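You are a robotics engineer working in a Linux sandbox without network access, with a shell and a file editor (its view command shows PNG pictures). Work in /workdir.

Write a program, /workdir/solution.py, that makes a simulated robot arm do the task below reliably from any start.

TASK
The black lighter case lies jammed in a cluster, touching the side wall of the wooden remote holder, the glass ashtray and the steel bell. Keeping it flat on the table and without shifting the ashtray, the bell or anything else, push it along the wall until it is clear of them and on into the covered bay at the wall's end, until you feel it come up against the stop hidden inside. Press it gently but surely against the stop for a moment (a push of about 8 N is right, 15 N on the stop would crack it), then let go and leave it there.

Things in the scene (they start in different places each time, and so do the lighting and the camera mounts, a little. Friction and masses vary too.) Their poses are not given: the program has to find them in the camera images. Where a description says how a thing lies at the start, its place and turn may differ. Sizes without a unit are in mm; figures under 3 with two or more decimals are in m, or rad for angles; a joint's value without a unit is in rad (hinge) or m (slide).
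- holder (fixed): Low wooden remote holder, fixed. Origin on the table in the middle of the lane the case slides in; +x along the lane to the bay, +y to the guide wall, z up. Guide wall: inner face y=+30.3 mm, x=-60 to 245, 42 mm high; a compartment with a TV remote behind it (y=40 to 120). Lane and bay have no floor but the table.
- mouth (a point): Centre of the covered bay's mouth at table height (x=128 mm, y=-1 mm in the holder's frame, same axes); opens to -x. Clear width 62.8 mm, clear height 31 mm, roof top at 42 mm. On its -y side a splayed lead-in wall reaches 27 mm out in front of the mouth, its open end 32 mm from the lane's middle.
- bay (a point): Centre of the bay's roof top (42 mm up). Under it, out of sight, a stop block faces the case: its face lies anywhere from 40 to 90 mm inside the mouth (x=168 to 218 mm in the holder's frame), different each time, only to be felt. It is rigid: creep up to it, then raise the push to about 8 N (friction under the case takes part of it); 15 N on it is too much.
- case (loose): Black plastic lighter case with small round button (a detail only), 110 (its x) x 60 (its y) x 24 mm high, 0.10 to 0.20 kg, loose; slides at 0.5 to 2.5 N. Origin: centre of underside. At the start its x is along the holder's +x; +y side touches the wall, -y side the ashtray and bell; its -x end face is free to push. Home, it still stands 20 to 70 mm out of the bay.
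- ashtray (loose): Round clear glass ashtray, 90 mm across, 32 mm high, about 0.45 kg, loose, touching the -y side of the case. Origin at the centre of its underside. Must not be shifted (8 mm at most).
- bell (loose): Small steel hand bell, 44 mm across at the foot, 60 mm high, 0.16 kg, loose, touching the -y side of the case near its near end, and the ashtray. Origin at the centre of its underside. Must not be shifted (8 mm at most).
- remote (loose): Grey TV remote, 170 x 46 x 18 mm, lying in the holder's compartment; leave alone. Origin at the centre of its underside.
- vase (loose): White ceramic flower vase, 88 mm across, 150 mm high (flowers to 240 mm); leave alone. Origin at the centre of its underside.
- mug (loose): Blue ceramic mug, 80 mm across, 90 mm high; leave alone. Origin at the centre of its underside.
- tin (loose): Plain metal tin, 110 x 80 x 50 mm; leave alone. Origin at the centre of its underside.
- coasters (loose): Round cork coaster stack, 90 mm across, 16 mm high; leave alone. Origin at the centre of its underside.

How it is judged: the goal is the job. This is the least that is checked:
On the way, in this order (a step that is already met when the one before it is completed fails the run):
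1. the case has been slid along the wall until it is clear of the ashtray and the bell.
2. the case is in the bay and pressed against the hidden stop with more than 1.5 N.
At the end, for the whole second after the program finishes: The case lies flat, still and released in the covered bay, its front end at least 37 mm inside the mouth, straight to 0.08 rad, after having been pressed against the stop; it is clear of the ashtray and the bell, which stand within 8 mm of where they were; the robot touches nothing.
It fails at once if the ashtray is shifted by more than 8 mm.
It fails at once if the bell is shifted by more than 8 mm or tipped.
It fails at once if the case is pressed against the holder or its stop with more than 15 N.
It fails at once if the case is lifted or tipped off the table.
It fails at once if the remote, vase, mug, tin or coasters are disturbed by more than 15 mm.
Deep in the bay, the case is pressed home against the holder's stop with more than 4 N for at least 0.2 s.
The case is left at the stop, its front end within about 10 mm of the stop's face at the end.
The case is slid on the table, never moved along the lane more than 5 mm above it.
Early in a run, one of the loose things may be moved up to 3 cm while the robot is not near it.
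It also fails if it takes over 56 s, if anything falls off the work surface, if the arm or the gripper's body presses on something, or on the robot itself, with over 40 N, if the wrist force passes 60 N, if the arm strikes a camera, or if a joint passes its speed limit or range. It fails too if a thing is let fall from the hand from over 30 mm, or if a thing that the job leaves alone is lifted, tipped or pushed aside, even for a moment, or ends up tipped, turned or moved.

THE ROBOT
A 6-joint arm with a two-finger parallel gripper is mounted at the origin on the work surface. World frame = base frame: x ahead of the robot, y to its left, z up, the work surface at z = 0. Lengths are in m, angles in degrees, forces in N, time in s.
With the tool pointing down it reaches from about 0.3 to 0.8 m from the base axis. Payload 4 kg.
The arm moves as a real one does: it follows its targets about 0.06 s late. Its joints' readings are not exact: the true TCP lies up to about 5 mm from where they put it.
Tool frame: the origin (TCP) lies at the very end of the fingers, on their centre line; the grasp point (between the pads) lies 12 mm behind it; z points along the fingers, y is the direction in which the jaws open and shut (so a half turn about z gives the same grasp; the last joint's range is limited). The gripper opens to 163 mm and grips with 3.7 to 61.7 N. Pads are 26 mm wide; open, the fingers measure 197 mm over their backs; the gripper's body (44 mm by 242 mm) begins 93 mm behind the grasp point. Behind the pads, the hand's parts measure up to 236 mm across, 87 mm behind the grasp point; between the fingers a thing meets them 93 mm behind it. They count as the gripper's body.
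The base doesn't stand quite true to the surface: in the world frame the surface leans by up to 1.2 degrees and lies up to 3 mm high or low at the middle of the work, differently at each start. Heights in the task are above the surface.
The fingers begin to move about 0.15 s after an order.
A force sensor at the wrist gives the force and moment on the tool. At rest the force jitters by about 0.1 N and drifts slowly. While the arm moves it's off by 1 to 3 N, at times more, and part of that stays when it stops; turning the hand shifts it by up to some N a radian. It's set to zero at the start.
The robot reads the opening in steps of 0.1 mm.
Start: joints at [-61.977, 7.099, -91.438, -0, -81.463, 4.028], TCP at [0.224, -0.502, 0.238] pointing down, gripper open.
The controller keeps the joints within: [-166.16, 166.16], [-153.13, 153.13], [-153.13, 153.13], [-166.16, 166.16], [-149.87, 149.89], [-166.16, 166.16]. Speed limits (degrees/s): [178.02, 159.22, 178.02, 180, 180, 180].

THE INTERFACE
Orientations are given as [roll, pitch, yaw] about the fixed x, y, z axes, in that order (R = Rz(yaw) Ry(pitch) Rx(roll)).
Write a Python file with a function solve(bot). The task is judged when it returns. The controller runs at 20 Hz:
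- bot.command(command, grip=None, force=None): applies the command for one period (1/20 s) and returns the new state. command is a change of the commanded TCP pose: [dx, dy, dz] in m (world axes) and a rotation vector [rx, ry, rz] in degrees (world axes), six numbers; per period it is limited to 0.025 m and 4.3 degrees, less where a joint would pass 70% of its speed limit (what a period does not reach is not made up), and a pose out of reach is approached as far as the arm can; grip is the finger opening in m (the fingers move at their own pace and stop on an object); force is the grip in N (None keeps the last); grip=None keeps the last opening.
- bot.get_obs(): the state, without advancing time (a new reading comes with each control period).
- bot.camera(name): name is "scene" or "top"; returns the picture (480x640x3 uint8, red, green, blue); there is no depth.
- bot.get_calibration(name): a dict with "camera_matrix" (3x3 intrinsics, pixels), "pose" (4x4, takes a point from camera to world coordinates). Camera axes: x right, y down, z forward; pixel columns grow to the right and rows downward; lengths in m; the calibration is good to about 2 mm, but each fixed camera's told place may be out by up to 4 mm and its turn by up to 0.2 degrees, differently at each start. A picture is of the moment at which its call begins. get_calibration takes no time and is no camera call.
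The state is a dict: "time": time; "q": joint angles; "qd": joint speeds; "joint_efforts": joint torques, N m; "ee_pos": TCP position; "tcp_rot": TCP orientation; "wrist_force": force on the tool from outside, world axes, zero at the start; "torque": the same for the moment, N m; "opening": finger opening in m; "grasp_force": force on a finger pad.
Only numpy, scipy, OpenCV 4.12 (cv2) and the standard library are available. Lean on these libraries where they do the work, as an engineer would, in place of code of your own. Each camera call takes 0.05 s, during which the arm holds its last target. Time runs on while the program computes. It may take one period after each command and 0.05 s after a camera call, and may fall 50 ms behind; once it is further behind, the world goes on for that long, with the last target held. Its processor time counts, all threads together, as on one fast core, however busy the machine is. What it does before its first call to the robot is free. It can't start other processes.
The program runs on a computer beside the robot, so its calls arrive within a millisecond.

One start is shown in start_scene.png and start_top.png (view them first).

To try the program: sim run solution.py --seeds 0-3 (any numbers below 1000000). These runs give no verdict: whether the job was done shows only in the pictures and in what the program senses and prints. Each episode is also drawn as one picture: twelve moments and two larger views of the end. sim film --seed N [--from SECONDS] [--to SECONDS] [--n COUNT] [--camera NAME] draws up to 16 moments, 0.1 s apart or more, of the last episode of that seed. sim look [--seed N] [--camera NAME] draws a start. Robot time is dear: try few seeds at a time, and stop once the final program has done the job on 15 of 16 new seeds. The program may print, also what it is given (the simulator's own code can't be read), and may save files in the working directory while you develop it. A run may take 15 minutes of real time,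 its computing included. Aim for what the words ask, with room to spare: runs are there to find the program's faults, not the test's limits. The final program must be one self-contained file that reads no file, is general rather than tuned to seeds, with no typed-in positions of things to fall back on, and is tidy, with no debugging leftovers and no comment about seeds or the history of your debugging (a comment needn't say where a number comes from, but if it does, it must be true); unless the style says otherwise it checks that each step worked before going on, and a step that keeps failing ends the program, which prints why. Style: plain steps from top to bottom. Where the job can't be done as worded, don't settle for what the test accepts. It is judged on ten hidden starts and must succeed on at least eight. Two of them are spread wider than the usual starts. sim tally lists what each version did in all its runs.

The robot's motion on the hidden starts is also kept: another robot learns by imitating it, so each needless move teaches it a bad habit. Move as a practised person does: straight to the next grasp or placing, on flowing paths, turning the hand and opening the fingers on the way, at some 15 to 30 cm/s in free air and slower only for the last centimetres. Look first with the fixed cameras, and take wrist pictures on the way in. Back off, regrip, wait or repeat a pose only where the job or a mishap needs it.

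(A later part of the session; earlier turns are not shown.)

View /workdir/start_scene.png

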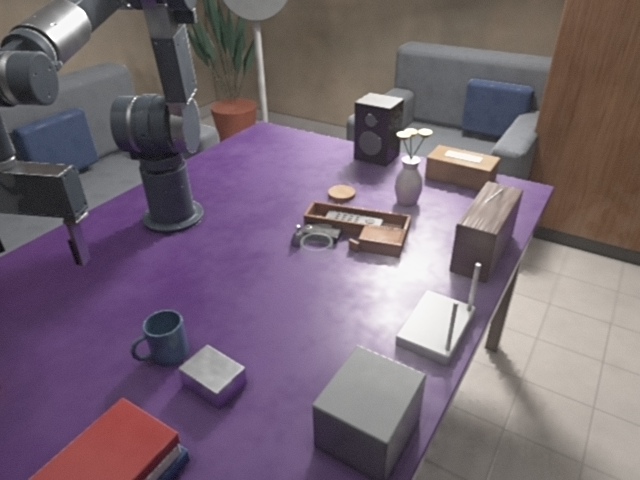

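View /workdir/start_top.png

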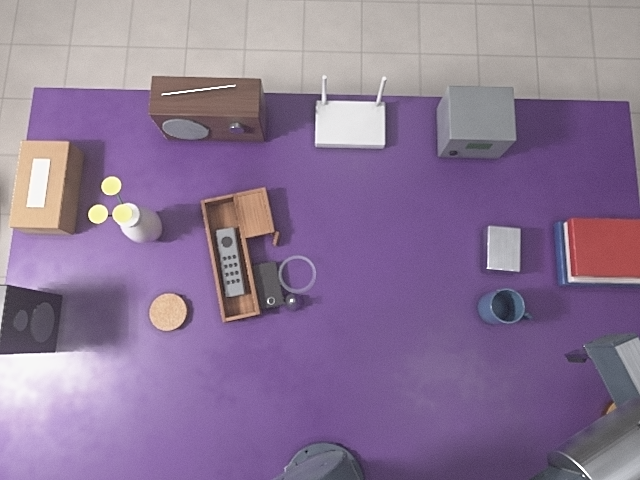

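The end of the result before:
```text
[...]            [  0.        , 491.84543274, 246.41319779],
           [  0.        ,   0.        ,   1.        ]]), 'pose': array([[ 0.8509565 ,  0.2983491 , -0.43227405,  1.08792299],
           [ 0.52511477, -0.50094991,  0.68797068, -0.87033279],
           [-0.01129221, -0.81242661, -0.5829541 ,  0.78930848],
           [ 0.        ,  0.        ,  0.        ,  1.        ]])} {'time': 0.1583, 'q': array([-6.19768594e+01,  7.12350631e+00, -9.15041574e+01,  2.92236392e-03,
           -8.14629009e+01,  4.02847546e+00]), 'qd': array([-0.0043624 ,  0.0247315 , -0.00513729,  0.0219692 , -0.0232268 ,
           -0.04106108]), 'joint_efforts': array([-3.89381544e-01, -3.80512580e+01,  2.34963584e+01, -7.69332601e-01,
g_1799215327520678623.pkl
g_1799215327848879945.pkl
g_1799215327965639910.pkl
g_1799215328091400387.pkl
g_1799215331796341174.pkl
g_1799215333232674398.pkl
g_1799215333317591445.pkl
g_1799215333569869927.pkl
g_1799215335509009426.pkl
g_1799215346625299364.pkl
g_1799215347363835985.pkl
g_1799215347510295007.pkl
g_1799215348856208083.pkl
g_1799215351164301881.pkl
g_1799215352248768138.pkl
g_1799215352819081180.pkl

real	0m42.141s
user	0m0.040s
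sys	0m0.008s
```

```bash
cd /workdir; mkdir -p data2; cat > grab2.py <<'E'
import numpy as np, os, pickle, time
def solve(bot):
    L=[]
    for i in range(12):
        L.append((bot.get_obs()['time'],bot.camera('top'),bot.get_obs()['opening']))
        for k in range(9): bot.command([0]*6,grip=0.0)
    d={n:(bot.camera(n),bot.get_calibration(n)) for n in ("top","scene")}
    d['obs']=bot.get_obs(); d['L']=L
    import cv2
    for a,b in zip(L,L[1:]):
        df=cv2.blur(np.abs(a[1].astype(np.float32)-b[1]).max(2),(5,5))>30
        df[300:,540:]=0
        ys,xs=np.nonzero(df)
        print(round(b[0],2),round(b[2],3),df.sum(),(xs.mean().round(),ys.mean().round()) if len(xs) else '',end=' | ')
    pickle.dump(d,open(f'data2/g_{time.time_ns()}.pkl','wb'))
E
sim run grab2.py --seeds 16-23
```

```text
seed 16: ran (7.92 s, 0.53 s of it while the program computed)
  peaks (forces smoothed over 0.04 s; joint_speed as a share of its limit): {'wrist_N': 0.03, 'joint_speed': 0.0}
  printed:
    0.5 0.103 0  | 1.0 0.006 0  | 1.5 0.0 0  | 2.0 0.0 0  | 2.5 0.0 0  | 3.0 0.0 0  | 3.5 0.0 0  | 4.0 0.0 0  | 4.5 0.0 0  | 5.0 0.0 0  | 5.5 0.0 0  | 
seed 17: ran (7.67 s, 0.28 s of it while the program computed)
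  peaks (forces smoothed over 0.04 s; joint_speed as a share of its limit): {'wrist_N': 0.04, 'joint_speed': 0.0}
  printed:
    0.5 0.103 0  | 1.0 0.006 0  | 1.5 0.0 0  | 2.0 0.0 0  | 2.5 0.0 0  | 3.0 0.0 0  | 3.5 0.0 0  | 4.0 0.0 0  | 4.5 0.0 0  | 5.0 0.0 0  | 5.5 0.0 0  | 
seed 18: ran (7.49 s, 0.09 s of it while the program computed)
  peaks (forces smoothed over 0.04 s; joint_speed as a share of its limit): {'wrist_N': 0.05, 'joint_speed': 0.0}
  printed:
    0.5 0.103 83 (np.float64(201.0), np.float64(75.0)) | 1.0 0.006 0  | 1.5 0.0 86 (np.float64(205.0), np.float64(75.0)) | 2.0 0.0 0  | 2.5 0.0 0  | 3.0 0.0 0  | 3.5 0.0 0  | 4.0 0.0 0  | 4.5 0.0 0  | 5.0 0.0 0  | 5.5 0.0 0  | 
seed 19: ran (7.63 s, 0.23 s of it while the program computed)
  peaks (forces smoothed over 0.04 s; joint_speed as a share of its limit): {'wrist_N': 0.04, 'joint_speed': 0.0}
  printed:
    0.5 0.103 95 (np.float64(184.0), np.float64(88.0)) | 1.0 0.006 0  | 1.5 0.0 90 (np.float64(183.0), np.float64(88.0)) | 2.0 0.0 0  | 2.5 0.0 0  | 3.0 0.0 0  | 3.5 0.0 0  | 4.08 0.0 0  | 4.58 0.0 0  | 5.08 0.0 0  | 5.58 0.0 0  | 
seed 20: ran (7.77 s, 0.38 s of it while the program computed)
  peaks (forces smoothed over 0.04 s; joint_speed as a share of its limit): {'wrist_N': 0.04, 'joint_speed': 0.0}
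  printed:
    0.5 0.103 0  | 1.0 0.006 0  | 1.5 0.0 0  | 2.1 0.0 0  | 2.6 0.0 0  | 3.1 0.0 0  | 3.6 0.0 0  | 4.1 0.0 0  | 4.6 0.0 0  | 5.1 0.0 0  | 5.6 0.0 0  | 
seed 21: ran (7.65 s, 0.25 s of it while the program computed)
  peaks (forces smoothed over 0.04 s; joint_speed as a share of its limit): {'wrist_N': 0.02, 'joint_speed': 0.0}
  printed:
    0.5 0.103 0  | 1.0 0.006 0  | 1.5 0.0 0  | 2.0 0.0 0  | 2.5 0.0 0  | 3.0 0.0 0  | 3.5 0.0 0  | 4.0 0.0 0  | 4.5 0.0 0  | 5.0 0.0 0  | 5.5 0.0 0  | 
seed 22: ran (7.62 s, 0.23 s of it while the program computed)
  peaks (forces smoothed over 0.04 s; joint_speed as a share of its limit): {'wrist_N': 0.03, 'joint_speed': 0.0}
  printed:
    0.5 0.103 0  | 1.0 0.006 0  | 1.5 0.0 0  | 2.0 0.0 0  | 2.5 0.0 0  | 3.0 0.0 0  | 3.5 0.0 0  | 4.0 0.0 0  | 4.5 0.0 0  | 5.0 0.0 0  | 5.5 0.0 0  | 
seed 23: ran (7.6 s, 0.2 s of it while the program computed)
  peaks (forces smoothed over 0.04 s; joint_speed as a share of its limit): {'wrist_N': 0.05, 'joint_speed': 0.0}
  printed:
    0.5 0.103 0  | 1.0 0.006 0  | 1.5 0.0 0  | 2.0 0.0 0  | 2.5 0.0 0  | 3.0 0.0 0  | 3.5 0.0 0  | 4.0 0.0 0  | 4.5 0.0 0  | 5.0 0.0 0  | 5.5 0.0 0  | 
seed 16 drawn, picture: /workdir/pics/film_24_16.png
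seed 17 drawn, picture: /workdir/pics/film_24_17.png
seed 18 drawn, picture: /workdir/pics/film_24_18.png
seed 19 drawn, picture: /workdir/pics/film_24_19.png
seed 20 drawn, picture: /workdir/pics/film_24_20.png
seed 21 drawn, picture: /workdir/pics/film_24_21.png
seed 22 drawn, picture: /workdir/pics/film_24_22.png
seed 23 drawn, picture: /workdir/pics/film_24_23.png
8 run
```

```bash
cd /workdir; cat > dev.py <<'E'
import numpy as np, cv2, glob, pickle
D=[pickle.load(open(f,'rb')) for f in sorted(glob.glob('data/*.pkl'))+sorted(glob.glob('data2/*.pkl'))]
def proj(cal,P):
    T=np.linalg.inv(cal['pose']);c=P@T[:3,:3].T+T[:3,3];u=c@np.array(cal['camera_matrix']).T
    return u[...,:2]/u[...,2:]
def rect(im,cal,P):
    u=proj(cal,P).astype(np.float32);return cv2.remap(im,u[...,0],u[...,1],cv2.INTER_CUBIC)
E
cat > t1.py <<'E'
from dev import *
import time
def wood(im):
    f=im.astype(np.float32); return np.clip(((f[...,0]-f[...,2])/(f[...,0]+f[...,2]+20))/0.12,0,1)
R=0.004
xs=np.arange(0.1,0.95,R);ys=np.arange(-0.5,0.5,R)
X,Y=np.meshgrid(xs,ys);P=np.dstack([X,Y,0*X+.042])
out=[];res=[]
for d in D:
    im,cal=d['top'];t=time.time()
    w=rect(wood(im),cal,P)
    best=(-9,)
    g=np.arange(-50,51)*R;gx,gy=np.meshgrid(g,g)
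    for a in np.radians(np.arange(-60,61,3)):
        x=np.cos(a)*gx+np.sin(a)*gy+.092;y=-np.sin(a)*gx+np.cos(a)*gy+.045
        box=lambda x0,x1,y0,y1:(x>x0)&(x<x1)&(y>y0)&(y<y1)
        T=(box(-.06,.245,.03,.128)|box(.128,.245,-.04,.031))&~box(0,.17,.057,.103)
        m=cv2.matchTemplate(w,T.astype(np.float32),cv2.TM_CCOEFF_NORMED)
        _,v,_,l=cv2.minMaxLoc(m)
        if v>best[0]:best=(v,a,xs[l[0]+50],ys[l[1]+50])
    v,a,cx,cy=best;c,s=np.cos(a),np.sin(a);o=np.array([cx-c*.092+s*.045,cy-s*.092-c*.045])
    print(round(v,2),np.degrees(a).round(),o.round(3),time.time()-t)
    gx,gy=np.meshgrid(np.arange(-.12,.28,.0005),np.arange(.16,-.14,-.0005))
    out.append(rect(im,cal,np.dstack([o[0]+c*gx-s*gy,o[1]+s*gx+c*gy,0*gx+.042])));res.append((o,a))
pickle.dump(res,open('/tmp/coarse.pkl','wb'))
cv2.imwrite('/tmp/a.png',cv2.resize(np.vstack([np.hstack(out[i:i+4]) for i in range(0,24,4)]),None,fx=.55,fy=.55,interpolation=cv2.INTER_AREA)[...,::-1])
E
python3 t1.py
```

View /tmp/a.png

View /workdir/pics/film_24_16.png

```text
0.93 -15.0 [0.527 0.016] 0.06195068359375
0.94 3.0 [ 0.466 -0.046] 0.04498004913330078
0.94 18.0 [0.494 0.037] 0.05671191215515137
0.94 -18.0 [ 0.467 -0.15 ] 0.040869712829589844
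0.94 -18.0 [0.507 0.098] 0.04594683647155762
0.94 -12.0 [0.485 0.011] 0.05405926704406738
0.94 -9.0 [0.51  0.054] 0.05394601821899414
0.94 -6.0 [ 0.468 -0.095] 0.04876351356506348
1.0 -51.0 [ 0.511 -0.177] 0.041754961013793945
0.93 12.0 [ 0.451 -0.091] 0.040732383728027344
0.93 -15.0 [ 0.475 -0.164] 0.03858637809753418
0.93 -18.0 [0.475 0.082] 0.03833794593811035
0.95 -12.0 [0.481 0.127] 0.06656956672668457
1.0 -6.0 [ 0.568 -0.303] 0.06687664985656738
0.95 15.0 [ 0.455 -0.007] 0.058051109313964844
0.93 -18.0 [0.495 0.038] 0.049955129623413086
0.92 -6.0 [ 0.476 -0.135] 0.04930853843688965
0.95 -6.0 [ 0.468 -0.059] 0.057676076889038086
0.95 -18.0 [ 0.499 -0.026] 0.05620288848876953
0.93 -18.0 [0.495 0.086] 0.05722618103027344
1.0 -48.0 [ 0.205 -0.226] 0.04079294204711914
0.92 6.0 [ 0.525 -0.086] 0.04180335998535156
0.95 -18.0 [0.527 0.054] 0.054671525955200195
0.94 -15.0 [0.491 0.056] 0.05262422561645508
```

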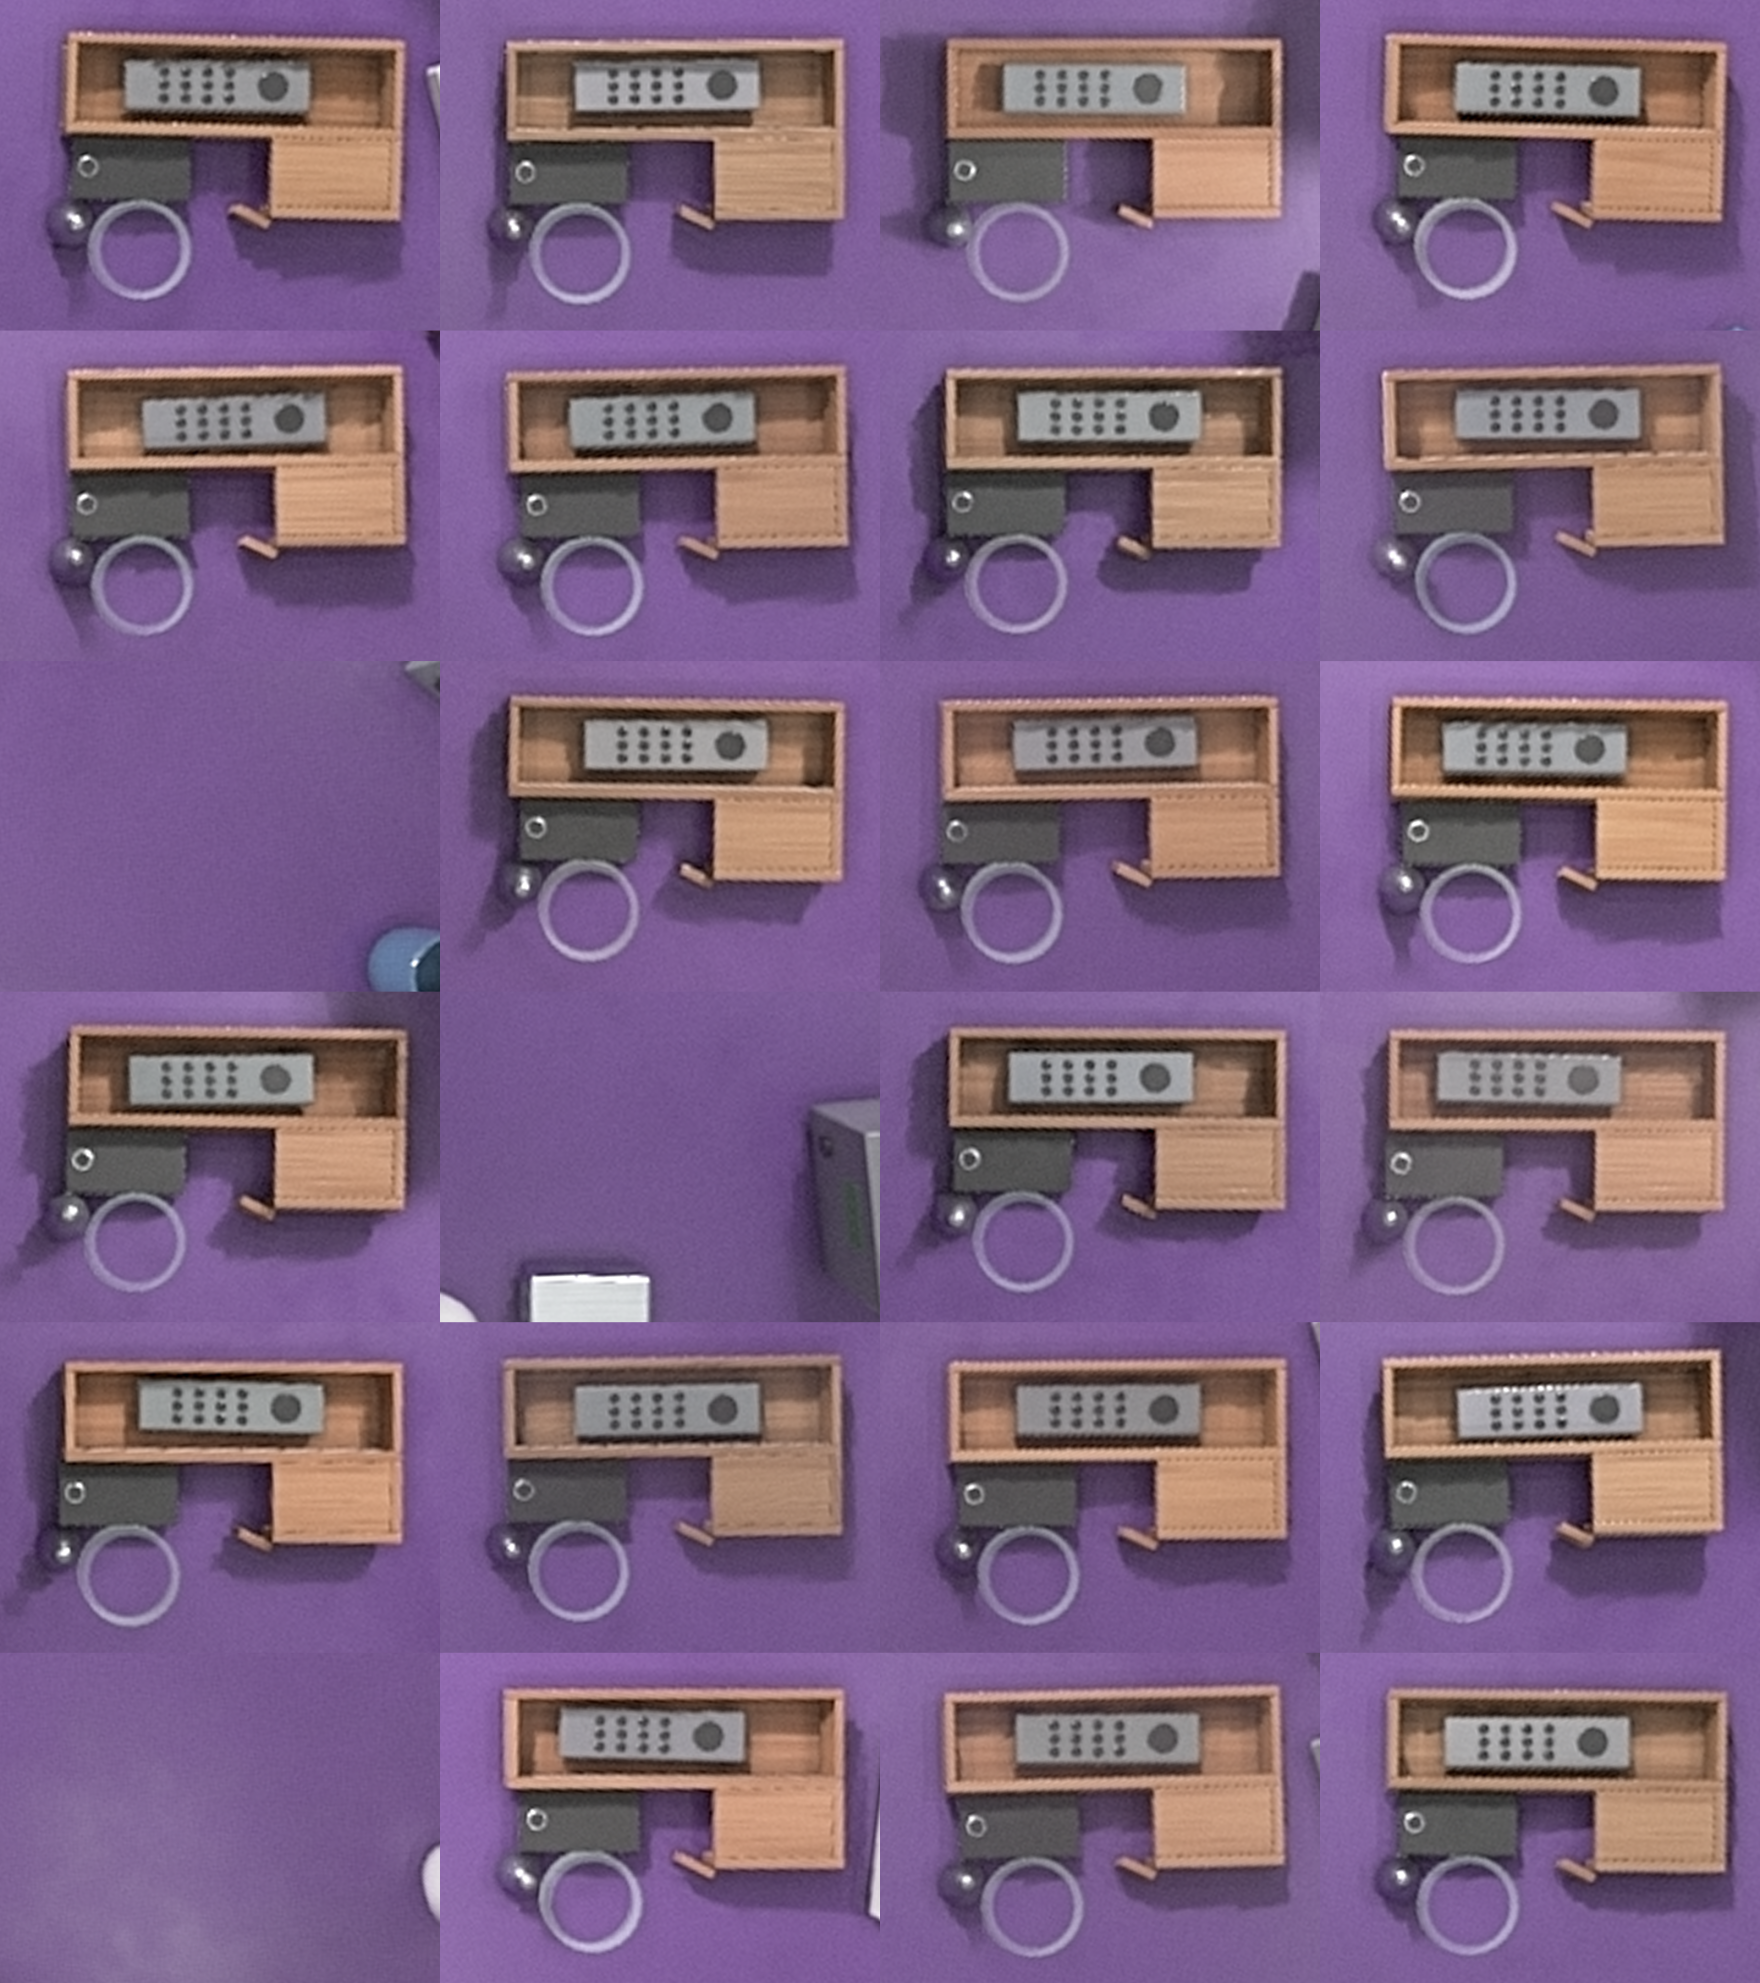

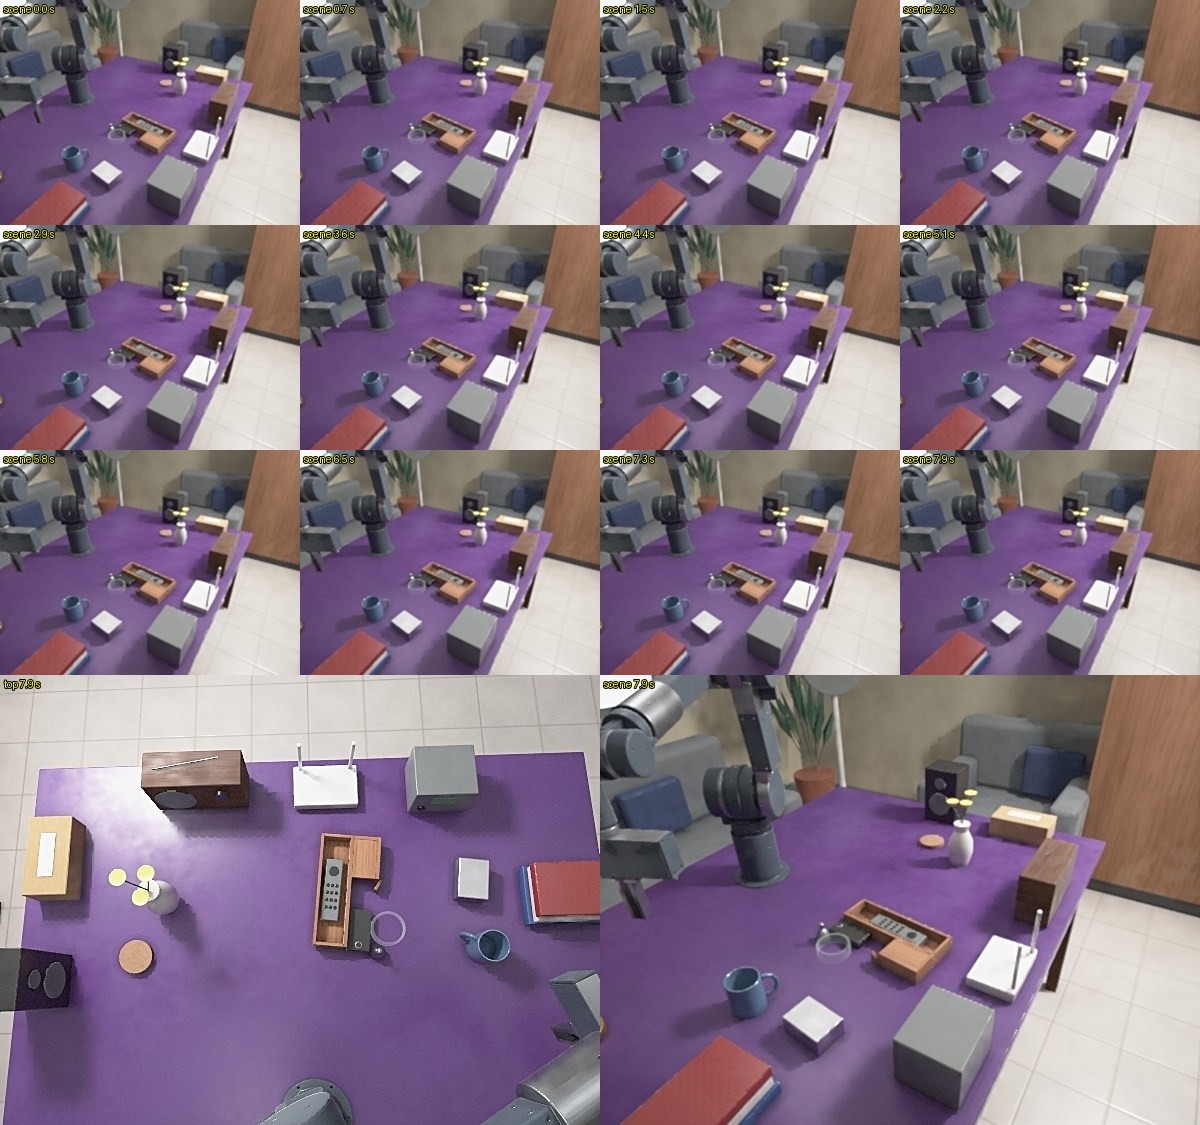

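```bash
cd /workdir; cat > vis.py <<'E'
import cv2
import numpy as np
from scipy.ndimage import gaussian_filter1d, map_coordinates
from scipy.optimize import least_squares
from scipy.spatial.transform import Rotation

# The holder, in its own frame (m).
NEAR_X, FAR_X, MOUTH_X = -0.060, 0.245, 0.128
BACK_Y, WALL_Y, BAY_SIDE_Y = 0.128, 0.0303, -0.0405
HOLDER_H = 0.042
CASE_L, CASE_W, CASE_H = 0.110, 0.060, 0.024

class Failure(Exception):
    pass

class Frame:
    def __init__(self, pose):
        self.origin = np.array(pose[:3])
        self.rot = Rotation.from_euler("xyz", pose[3:6]).as_matrix()
    def to_world(self, p):
        return np.asarray(p) @ self.rot.T + self.origin
    def to_local(self, p):
        return (np.asarray(p) - self.origin) @ self.rot

class View:
    def __init__(self, image, cal):
        self.rgb = image.astype(np.float32)
        self.matrix = np.array(cal["camera_matrix"])
        self.pose = np.array(cal["pose"])
    def project(self, points):
        p = (points - self.pose[:3, 3]) @ self.pose[:3, :3] @ self.matrix.T
        return p[..., :2] / p[..., 2:]
    def sample(self, pixels):
        return cv2.remap(self.rgb, pixels.astype(np.float32), None, cv2.INTER_LINEAR)

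def grid(xs, ys, z):
    x, y = np.meshgrid(xs, ys)
    return np.dstack([x, y, np.full_like(x, z)])

def match_holder(top):
    cell, half = 0.005, 40
    area = grid(np.arange(0.1, 1.0, cell), np.arange(-0.55, 0.55, cell), HOLDER_H)
    rgb = top.sample(top.project(area))
    red, blue = rgb[..., 0], rgb[..., 2]
    wood = np.clip((red - blue) / (red + blue + 20) / 0.12, 0, 1)
    middle = np.array([(NEAR_X + FAR_X) / 2, (BACK_Y + BAY_SIDE_Y) / 2, 0])
    offsets = np.arange(-half, half + 1) * cell
    patch = grid(offsets, offsets, 0)
    best_score, best_pose = -np.inf, None
    for yaw in np.radians(np.arange(-88, 89, 4)):
        rot = Rotation.from_euler("z", yaw).as_matrix()
        x, y, _ = np.moveaxis(patch @ rot + middle, -1, 0)
        def box(x0, x1, y0, y1, grow=0):
            return (x > x0 - grow) & (x < x1 + grow) & (y > y0 - grow) & (y < y1 + grow)
        inside = box(NEAR_X, FAR_X, WALL_Y, BACK_Y) | box(MOUTH_X, FAR_X, BAY_SIDE_Y, BACK_Y)
        around = box(NEAR_X, FAR_X, BAY_SIDE_Y, BACK_Y, 0.02) & ~inside
        inside &= ~box(-0.03, 0.215, 0.05, 0.11)
        template = (inside / inside.sum() - around / around.sum()).astype(np.float32)
        _, score, _, (col, row) = cv2.minMaxLoc(cv2.matchTemplate(wood, template, cv2.TM_CCORR))
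        if score > best_score:
            x0, y0, _ = area[row + half, col + half] - rot @ middle
            best_score, best_pose = score, np.array([x0, y0, 0, 0, 0, yaw])
    return best_score, best_pose

def outline_edges(view, holder, reach):
    sides = [((NEAR_X, BACK_Y), (FAR_X, BACK_Y), (0, 1)),
             ((FAR_X, BAY_SIDE_Y), (FAR_X, BACK_Y), (1, 0)),
             ((NEAR_X, WALL_Y), (NEAR_X, BACK_Y), (-1, 0)),
             ((MOUTH_X + 0.01, BAY_SIDE_Y), (FAR_X, BAY_SIDE_Y), (0, -1))]
    eye = holder.to_local(view.pose[:3, 3])
    steps = np.arange(-reach, reach + 0.01, 0.25)
    found = []
    for k,(a, b, out) in enumerate(sides):
        a, b, out = np.array(a), np.array(b), np.array(out)
        z = 0.0 if (eye[:2] - a) @ out > 0 else HOLDER_H
        length = np.linalg.norm(b - a)
        along = np.arange(0.012, length - 0.012, 0.004) / length
        points = np.column_stack([a + along[:, None] * (b - a), np.full(len(along), z)])
        pixels = view.project(holder.to_world(points))
        du, dv = pixels[-1] - pixels[0]
        normal = np.array([dv, -du]) / np.hypot(du, dv)
        outward = view.project(holder.to_world(points[0] + np.append(out, 0) * 0.01)) - pixels[0]
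        normal *= np.sign(normal @ outward)
        rgb = view.sample(pixels[:, None] + steps[:, None] * normal)
        red, blue = rgb[..., 0], rgb[..., 2]
        fall = -gaussian_filter1d((red - blue)/(red+blue+20), 3, axis=1, order=1, mode="nearest")
        edge = pixels + steps[fall.argmax(axis=1), None] * normal
        good = fall.max(axis=1) > 0.008
        found.append(np.hstack([points, edge, np.tile(normal, (len(points), 1)),np.full((len(points),1),k)])[good])
    return np.vstack(found)

def find_holder(views):
    score, pose = match_holder(views[0])
    params = np.append(pose, np.zeros(4))
    for reach in (7, 3):
        edges = [outline_edges(v, Frame(params), reach) for v in views]
        def misses(p):
            holder = Frame(p)
            return np.concatenate([((v.project(holder.to_world(e[:, :3])) + shift - e[:, 3:5]) * e[:, 5:7]).sum(axis=1)
                                   for v, e, shift in zip(views, edges, p[6:].reshape(2, 2))])
        def residuals(p):
            m = misses(p)
            return np.concatenate([m / (1+(m/0.7)**2)**.25/1.0, p[2:5] / [0.003, 0.012, 0.012], p[6:] / 1.3])
        params = least_squares(residuals, params, x_scale="jac", max_nfev=15).x
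    return score, params, misses(params), edges
E
cat > t2.py <<'E'
from dev import *
from vis import *
import time
np.set_printoptions(precision=2,suppress=True,linewidth=200)
M=[];out=[];RR=[];PP=[]
for d in D:
    V=[View(*d[n]) for n in ('top','scene')];t=time.time()
    s,p,m,e=find_holder(V);t=time.time()-t
    k=np.concatenate([e[0][:,7],e[1][:,7]+4]);r=np.array([np.median(m[k==i]) for i in range(8)]);RR.append(r);PP.append(p)
    print('%.2f'%s,p[:3]*1000,np.degrees(p[3:6]),p[6:],r,len(m),'%.2f %.2f'%(np.mean(abs(m)<1),t))
    H=Frame(p)
    M.append([V[0].sample(V[0].project(H.to_world(grid(np.arange(-.12,.28,.00025),np.arange(.16,-.14,-.00025),z)))+p[6:8]) for z in(.042,.024)])
print(np.mean(RR,0),np.mean(PP,0)*1000,np.std(PP,0)*1000)
pickle.dump(PP,open('/tmp/pp.pkl','wb'))
m=np.mean(M,0)[0].astype(np.uint8).copy()
for x in(-.06,.128,.245):cv2.line(m,(int((x+.12)/.00025),0),(int((x+.12)/.00025),1200),(0,255,0))
for y in(.128,.12,.04,.0303,-.032,-.0405):cv2.line(m,(0,int((.16-y)/.00025)),(1600,int((.16-y)/.00025)),(0,255,0))
cv2.imwrite('/tmp/a.png',m[...,::-1])
E
python3 t2.py
```

View /tmp/a.png

```text
0.92 [520.83  25.48  -4.74] [ -2.76  -0.74 -16.32] [ 1.99 -1.86 -1.26  0.41] [-0.05  0.48  0.54 -0.21  0.24  0.63  0.26  1.5 ] 295 0.83 0.15
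0.90 [464.77 -47.37  -2.04] [-3.91 -1.6   3.28] [ 1.46 -1.4  -0.17  2.08] [-0.04 -0.37  0.06 -0.19  0.1   0.45  0.95  1.19] 271 0.83 0.14
0.88 [496.04  33.12  -0.54] [-3.59  0.71 18.22] [-0.54  0.01 -0.94  0.8 ] [-0.09  2.32  0.3  -0.07  0.24 -2.61 -0.63  0.85] 295 0.79 0.13
0.90 [ 467.78 -159.32    1.48] [  0.47   0.29 -16.74] [ 0.01 -0.15  0.33 -0.18] [ 0.31 -0.36 -0.41  0.52 -0.07   nan  0.02   nan] 191 0.72 0.11
0.90 [508.26  85.12   3.19] [  0.03   0.03 -17.15] [0.19 0.44 1.1  0.22] [ 0.01 -0.16 -0.54   nan -0.02   nan  0.07   nan] 209 0.99 0.10
0.88 [495.72  -0.27  -4.84] [ -0.07   0.63 -10.61] [ 1.23  0.93  0.5  -1.78] [0.19 0.1  2.89 3.17 0.04  nan 0.04  nan] 206 0.81 0.11
0.89 [507.97  48.53  -5.39] [-2.71  0.62 -6.06] [ 1.63 -1.69 -0.01 -0.62] [0.07 0.69 0.55 0.14 0.05 0.39 1.54 0.28] 296 0.74 0.12
0.90 [467.49 -97.67   2.38] [-0.39  0.05 -5.  ] [-0.46 -1.46 -0.09  1.92] [ 0.01 -0.36 -1.7  -0.04  0.07  0.58  0.57   nan] 236 0.91 0.12
0.91 [511.09 140.66  -2.87] [ 0.42  1.21 14.14] [-0.53  1.27  1.2   1.97] [ 0.02 -0.03 -0.27  0.03 -0.06   nan  0.58   nan] 185 0.77 0.11
0.90 [448.05 -91.28   2.56] [-3.19  0.47 11.35] [ 0.63 -1.16 -1.29  0.28] [-0.07 -0.61 -0.03 -0.13  0.12 -0.08 -0.38  1.29] 283 0.81 0.13
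0.88 [ 476.21 -167.33    2.59] [ -0.37   0.08 -14.32] [-1.17  0.4   0.43  2.12] [-0.04 -0.19 -0.56 -0.13 -0.01   nan  0.14   nan] 203 0.99 0.09
0.89 [473.27  75.84  -6.05] [ -2.67  -0.66 -18.35] [ 2.01 -1.17 -0.09  0.53] [ 0.14 -0.32 -0.02  3.47  0.2   0.13  1.21  2.78] 294 0.74 0.13
0.90 [482.81 120.69  -4.48] [-3.1   0.71 -9.27] [ 1.12 -0.97 -0.14  0.38] [0.31 0.07 0.24 0.46 0.15 0.1  0.19 0.56] 293 0.76 0.13
0.87 [513.61 106.44  -8.06] [-2.93 -0.3  -9.53] [ 1.59 -2.02 -1.34  0.2 ] [0.05 0.61 0.6  0.12 0.23 0.31 0.45 0.89] 291 0.94 0.13
0.90 [458.23 -17.01   1.  ] [-0.4  -0.21 14.85] [ 0.13 -0.25 -0.09  0.1 ] [ 0.06 -0.99 -0.17  3.29  0.02  0.63 -0.08   nan] 193 0.80 0.09
0.88 [493.68  40.98  -6.85] [ -2.56  -0.15 -18.  ] [ 1.73 -1.06 -0.91  0.83] [ 0.01  1.1   0.49 -0.06  0.16  0.26  0.44  1.85] 295 0.80 0.10
0.88 [ 474.27 -144.04    2.47] [-1.35  1.22 -4.49] [-0.04 -0.46  0.68 -0.05] [-0.27 -0.6   0.01 -0.36 -0.04  0.09  0.06   nan] 272 0.72 0.14
0.88 [469.91 -58.11   0.07] [-2.43 -1.65 -5.02] [ 0.73  0.04 -0.1   2.99] [ 0.03 -0.42 -0.4   0.13  0.29 -0.01  0.03  1.22] 257 0.92 0.16
0.90 [498.25 -26.13  -2.68] [ -2.6   -1.41 -17.34] [ 1.51 -1.68 -1.66  1.14] [-0.02 -0.11  0.13 -0.11  0.21  0.22  0.11  1.05] 295 0.86 0.13
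0.89 [492.37  86.05  -2.24] [ -1.74  -0.22 -15.05] [ 0.87 -1.28 -0.02  0.44] [ 0.03 -0.16 -0.01  0.02  0.07  0.16  2.18  1.27] 278 0.76 0.14
0.92 [477.88   6.77  -0.7 ] [-3.32 -1.15  1.07] [ 1.28 -1.07 -0.01  2.06] [-0.08 -0.46 -0.03 -0.3   0.2   0.45  0.69  2.15] 269 0.82 0.12
0.88 [540.33 -94.35  -5.45] [0.44 1.3  8.75] [ 0.    0.69  0.05 -0.18] [ 0.    0.53  3.44  0.15 -0.04   nan   nan   nan] 162 0.60 0.09
0.90 [521.48  56.38  -5.31] [ -2.64  -0.57 -16.57] [ 1.42 -1.6  -1.63  0.48] [-0.06  0.61  0.95 -0.17  0.23  0.06  0.14  2.23] 293 0.83 0.14
0.90 [499.2   47.01  -4.49] [  0.63  -0.08 -15.3 ] [ 0.53  0.54  0.4  -1.29] [ 0.18  0.12  2.54  3.11 -0.07   nan -0.05   nan] 229 0.83 0.12
[0.03 0.06 0.36  nan 0.1   nan  nan  nan] [ 489.98   -1.24   -2.12  -29.63   -1.03 -104.33  721.61 -623.45 -210.78  618.7 ] [  22.45   87.74    3.4    25.94   14.58  203.12  882.14  958.58  790.98 1109.38]
numpy/_core/fromnumeric.py:3860: RuntimeWarning: Mean of empty slice.
  return _methods._mean(a, axis=axis, dtype=dtype,
numpy/_core/_methods.py:144: RuntimeWarning: invalid value encountered in scalar divide
  ret = ret.dtype.type(ret / rcount)
```

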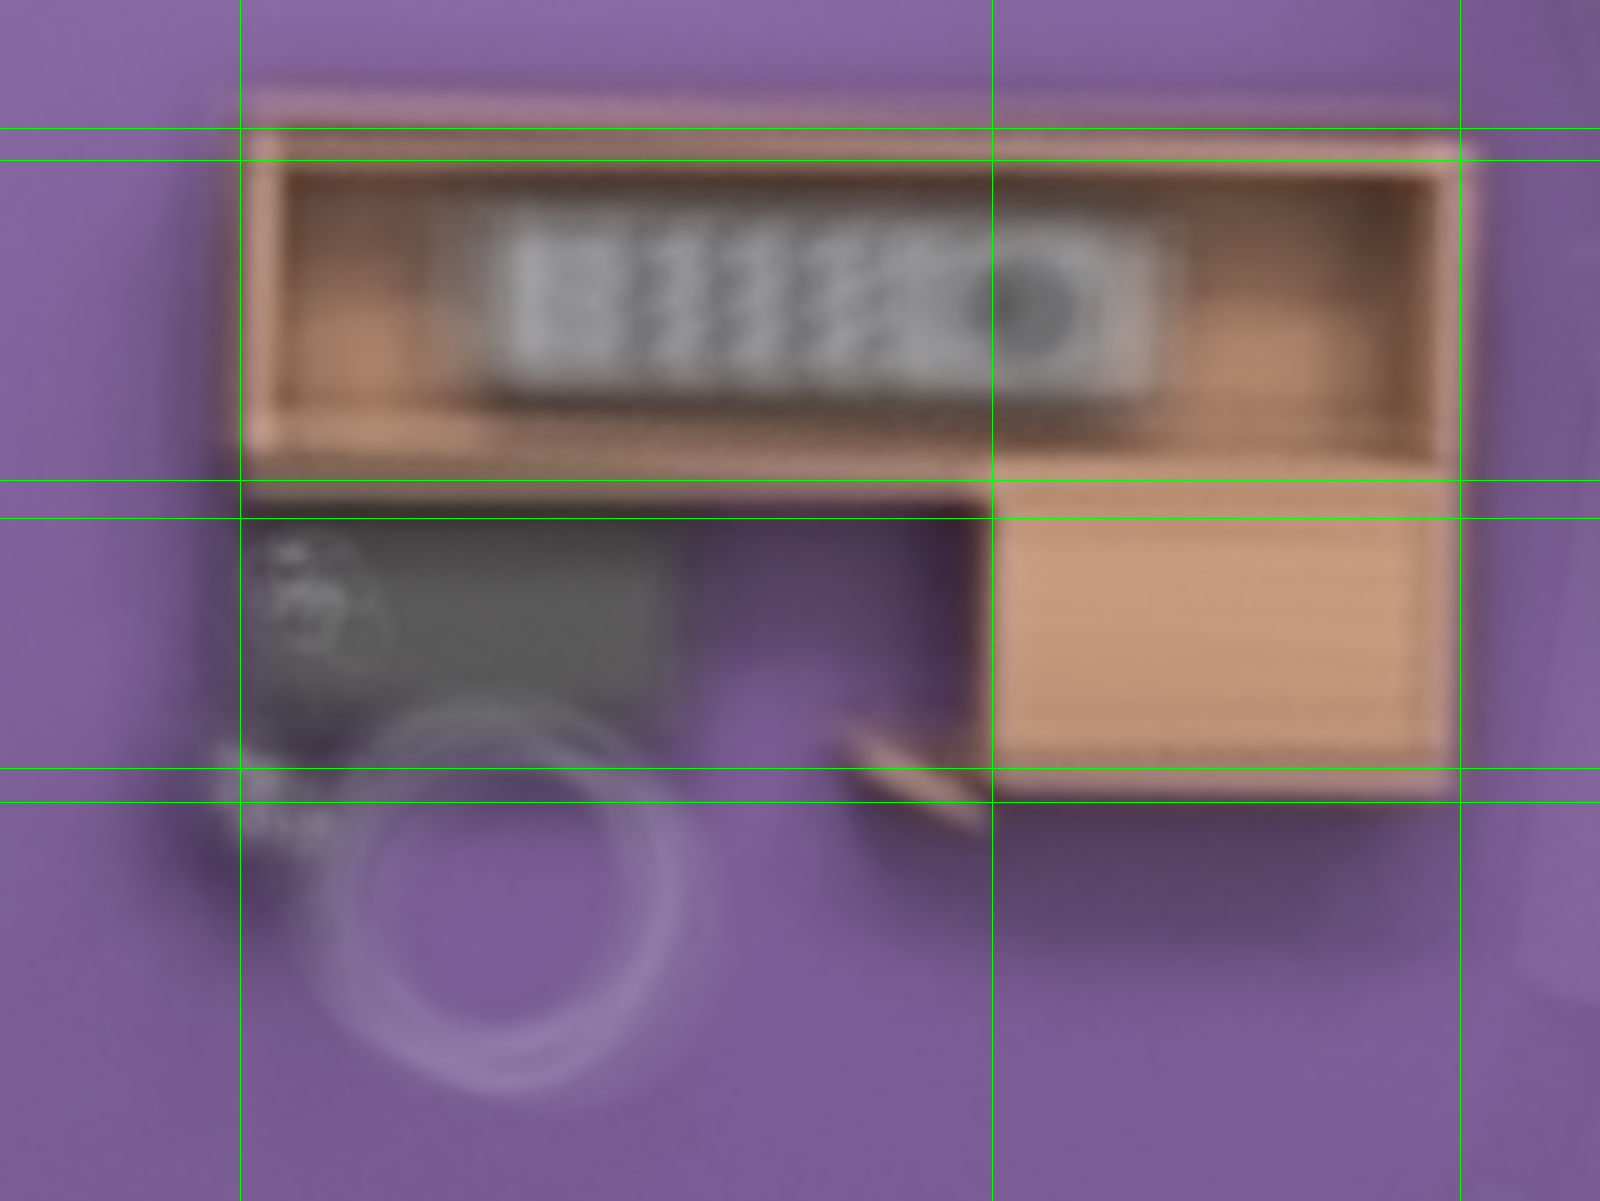

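```bash
cd /workdir; cat > t3.py <<'E'
from dev import *
import vis
from vis import *
np.set_printoptions(precision=2,suppress=True,linewidth=200)
M=[];R=[];S=[]
for d in D:
    V=View(*d['top']);s,p=match_holder(V)
    for it in range(3):
        H=Frame(p);st=.0005
        xs=np.arange(-.12,.28,st);ys=np.arange(-.14,.16,st)
        im=V.sample(V.project(H.to_world(grid(xs,ys,.042))));f=im[...,0]-im[...,2];
        def ey(x0,x1,y0,y1,sg):
            g=sg*gaussian_filter1d(f,3,axis=0,order=1);X=(xs>x0)&(xs<x1);Y=(ys>y0)&(ys<y1)
            return xs[X],ys[Y][g[Y][:,X].argmax(0)]
        def ex(y0,y1,x0,x1,sg):
            g=sg*gaussian_filter1d(f,3,axis=1,order=1);X=(xs>x0)&(xs<x1);Y=(ys>y0)&(ys<y1)
            return np.median(xs[X][g[Y][:,X].argmax(1)])
        x,y=ey(-.05,.23,.105,.145,-1);k,b=np.polyfit(x,y,1)
        wall=np.median(ey(.07,.12,.015,.045,1)[1]);bay=np.median(ey(.14,.23,-.06,-.02,1)[1])
        mouth=ex(-.02,.02,.11,.14,1);far=ex(-.02,.11,.23,.26,-1);near=ex(.05,.11,-.08,-.045,1)
        p[:3]=H.to_world([(mouth+far-.373)/2,wall-.0303-k*.095,0]);p[5]+=k
    R.append(np.array([b+k*.09,wall,bay,near,mouth,far])*1000);print(R[-1],p[:2]*1000,np.degrees(p[5]).round(2))
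    M.append(im)
    W=View(*d['scene']);S.append(W.sample(W.project(H.to_world(grid(xs,ys,.042))))[::-1])
print(np.mean(R,0),np.std(R,0))
m=np.mean(M,0)[::-1].astype(np.uint8).copy()
cv2.imwrite('/tmp/a.png',cv2.resize(m,None,fx=2,fy=2)[...,::-1])
cv2.imwrite('/tmp/b.png',cv2.resize(np.vstack([np.hstack(S[i:i+4]) for i in range(0,16,4)]),None,fx=.5,fy=.5,interpolation=cv2.INTER_AREA)[...,::-1])
E
python3 t3.py
```

View /tmp/a.png

View /tmp/b.png

```text
[123.12  30.5  -41.5  -62.5  126.5  246.5 ] [528.11  23.6 ] -16.29
[121.81  30.5  -42.   -61.5  127.   246.  ] [468.09 -43.74] 3.35
[121.47  30.5  -41.5  -59.5  127.5  245.5 ] [492.94  40.57] 18.05
[122.14  30.5  -41.5  -62.5  126.5  246.5 ] [ 468.86 -144.13] -19.5
[122.43  30.   -41.5  -60.5  127.5  245.5 ] [510.    99.57] -17.09
[122.39  30.   -42.   -62.   126.5  246.5 ] [489.29  11.38] -10.81
[122.57  30.5  -41.5  -60.5  127.   246.  ] [510.2  57.5] -8.71
[121.96  30.25 -42.   -61.5  127.   246.  ] [469.05 -91.76] -4.92
[122.73  30.5  -41.5  -60.5  127.5  245.5 ] [499.28 153.25] 11.44
[121.96  30.5  -42.   -60.   128.   245.  ] [451.15 -85.19] 11.04
[122.12  30.5  -41.5  -60.5  127.   245.5 ] [ 473.89 -159.77] -14.23
[123.11  30.5  -41.   -60.5  127.   246.  ] [478.97  85.07] -18.77
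[123.4  30.5 -41.5 -61.5 126.5 246. ] [484.17 132.55] -12.67
[122.6  30.  -42.  -61.  127.5 245.5] [521.47 104.91] -9.67
[121.59  30.   -42.5  -61.   127.   246.  ] [455.74  -0.99] 14.58
[122.33  30.   -42.   -60.5  127.5  245.5 ] [497.41  40.26] -18.26
[122.09  30.   -42.5  -62.   127.   246.  ] [ 475.72 -132.8 ] -6.18
[121.89  30.   -42.   -61.   126.5  246.  ] [468.03 -53.43] -5.22
[122.3  30.5 -41.5 -61.  127.  246. ] [503.14 -24.67] -17.36
[123.17  30.5  -42.5  -61.5  126.5  246.  ] [496.58  91.44] -16.48
[121.86  30.   -43.   -61.5  127.   246.  ] [480.5   10.17] 1.02
[121.92  30.5  -42.   -61.5  127.   246.  ] [525.89 -80.25] 6.03
[122.44  30.5  -41.5  -61.5  127.5  246.  ] [528.74  56.5 ] -16.64
[122.77  30.5  -42.   -62.5  126.5  246.5 ] [495.64  60.46] -15.57
[122.34  30.32 -41.85 -61.19 127.02 245.92] [0.51 0.23 0.44 0.77 0.42 0.37]
[ WARN:0@17.461] global loadsave.cpp:1063 imwrite_ Unsupported depth image for selected encoder is fallbacked to CV_8U.
```

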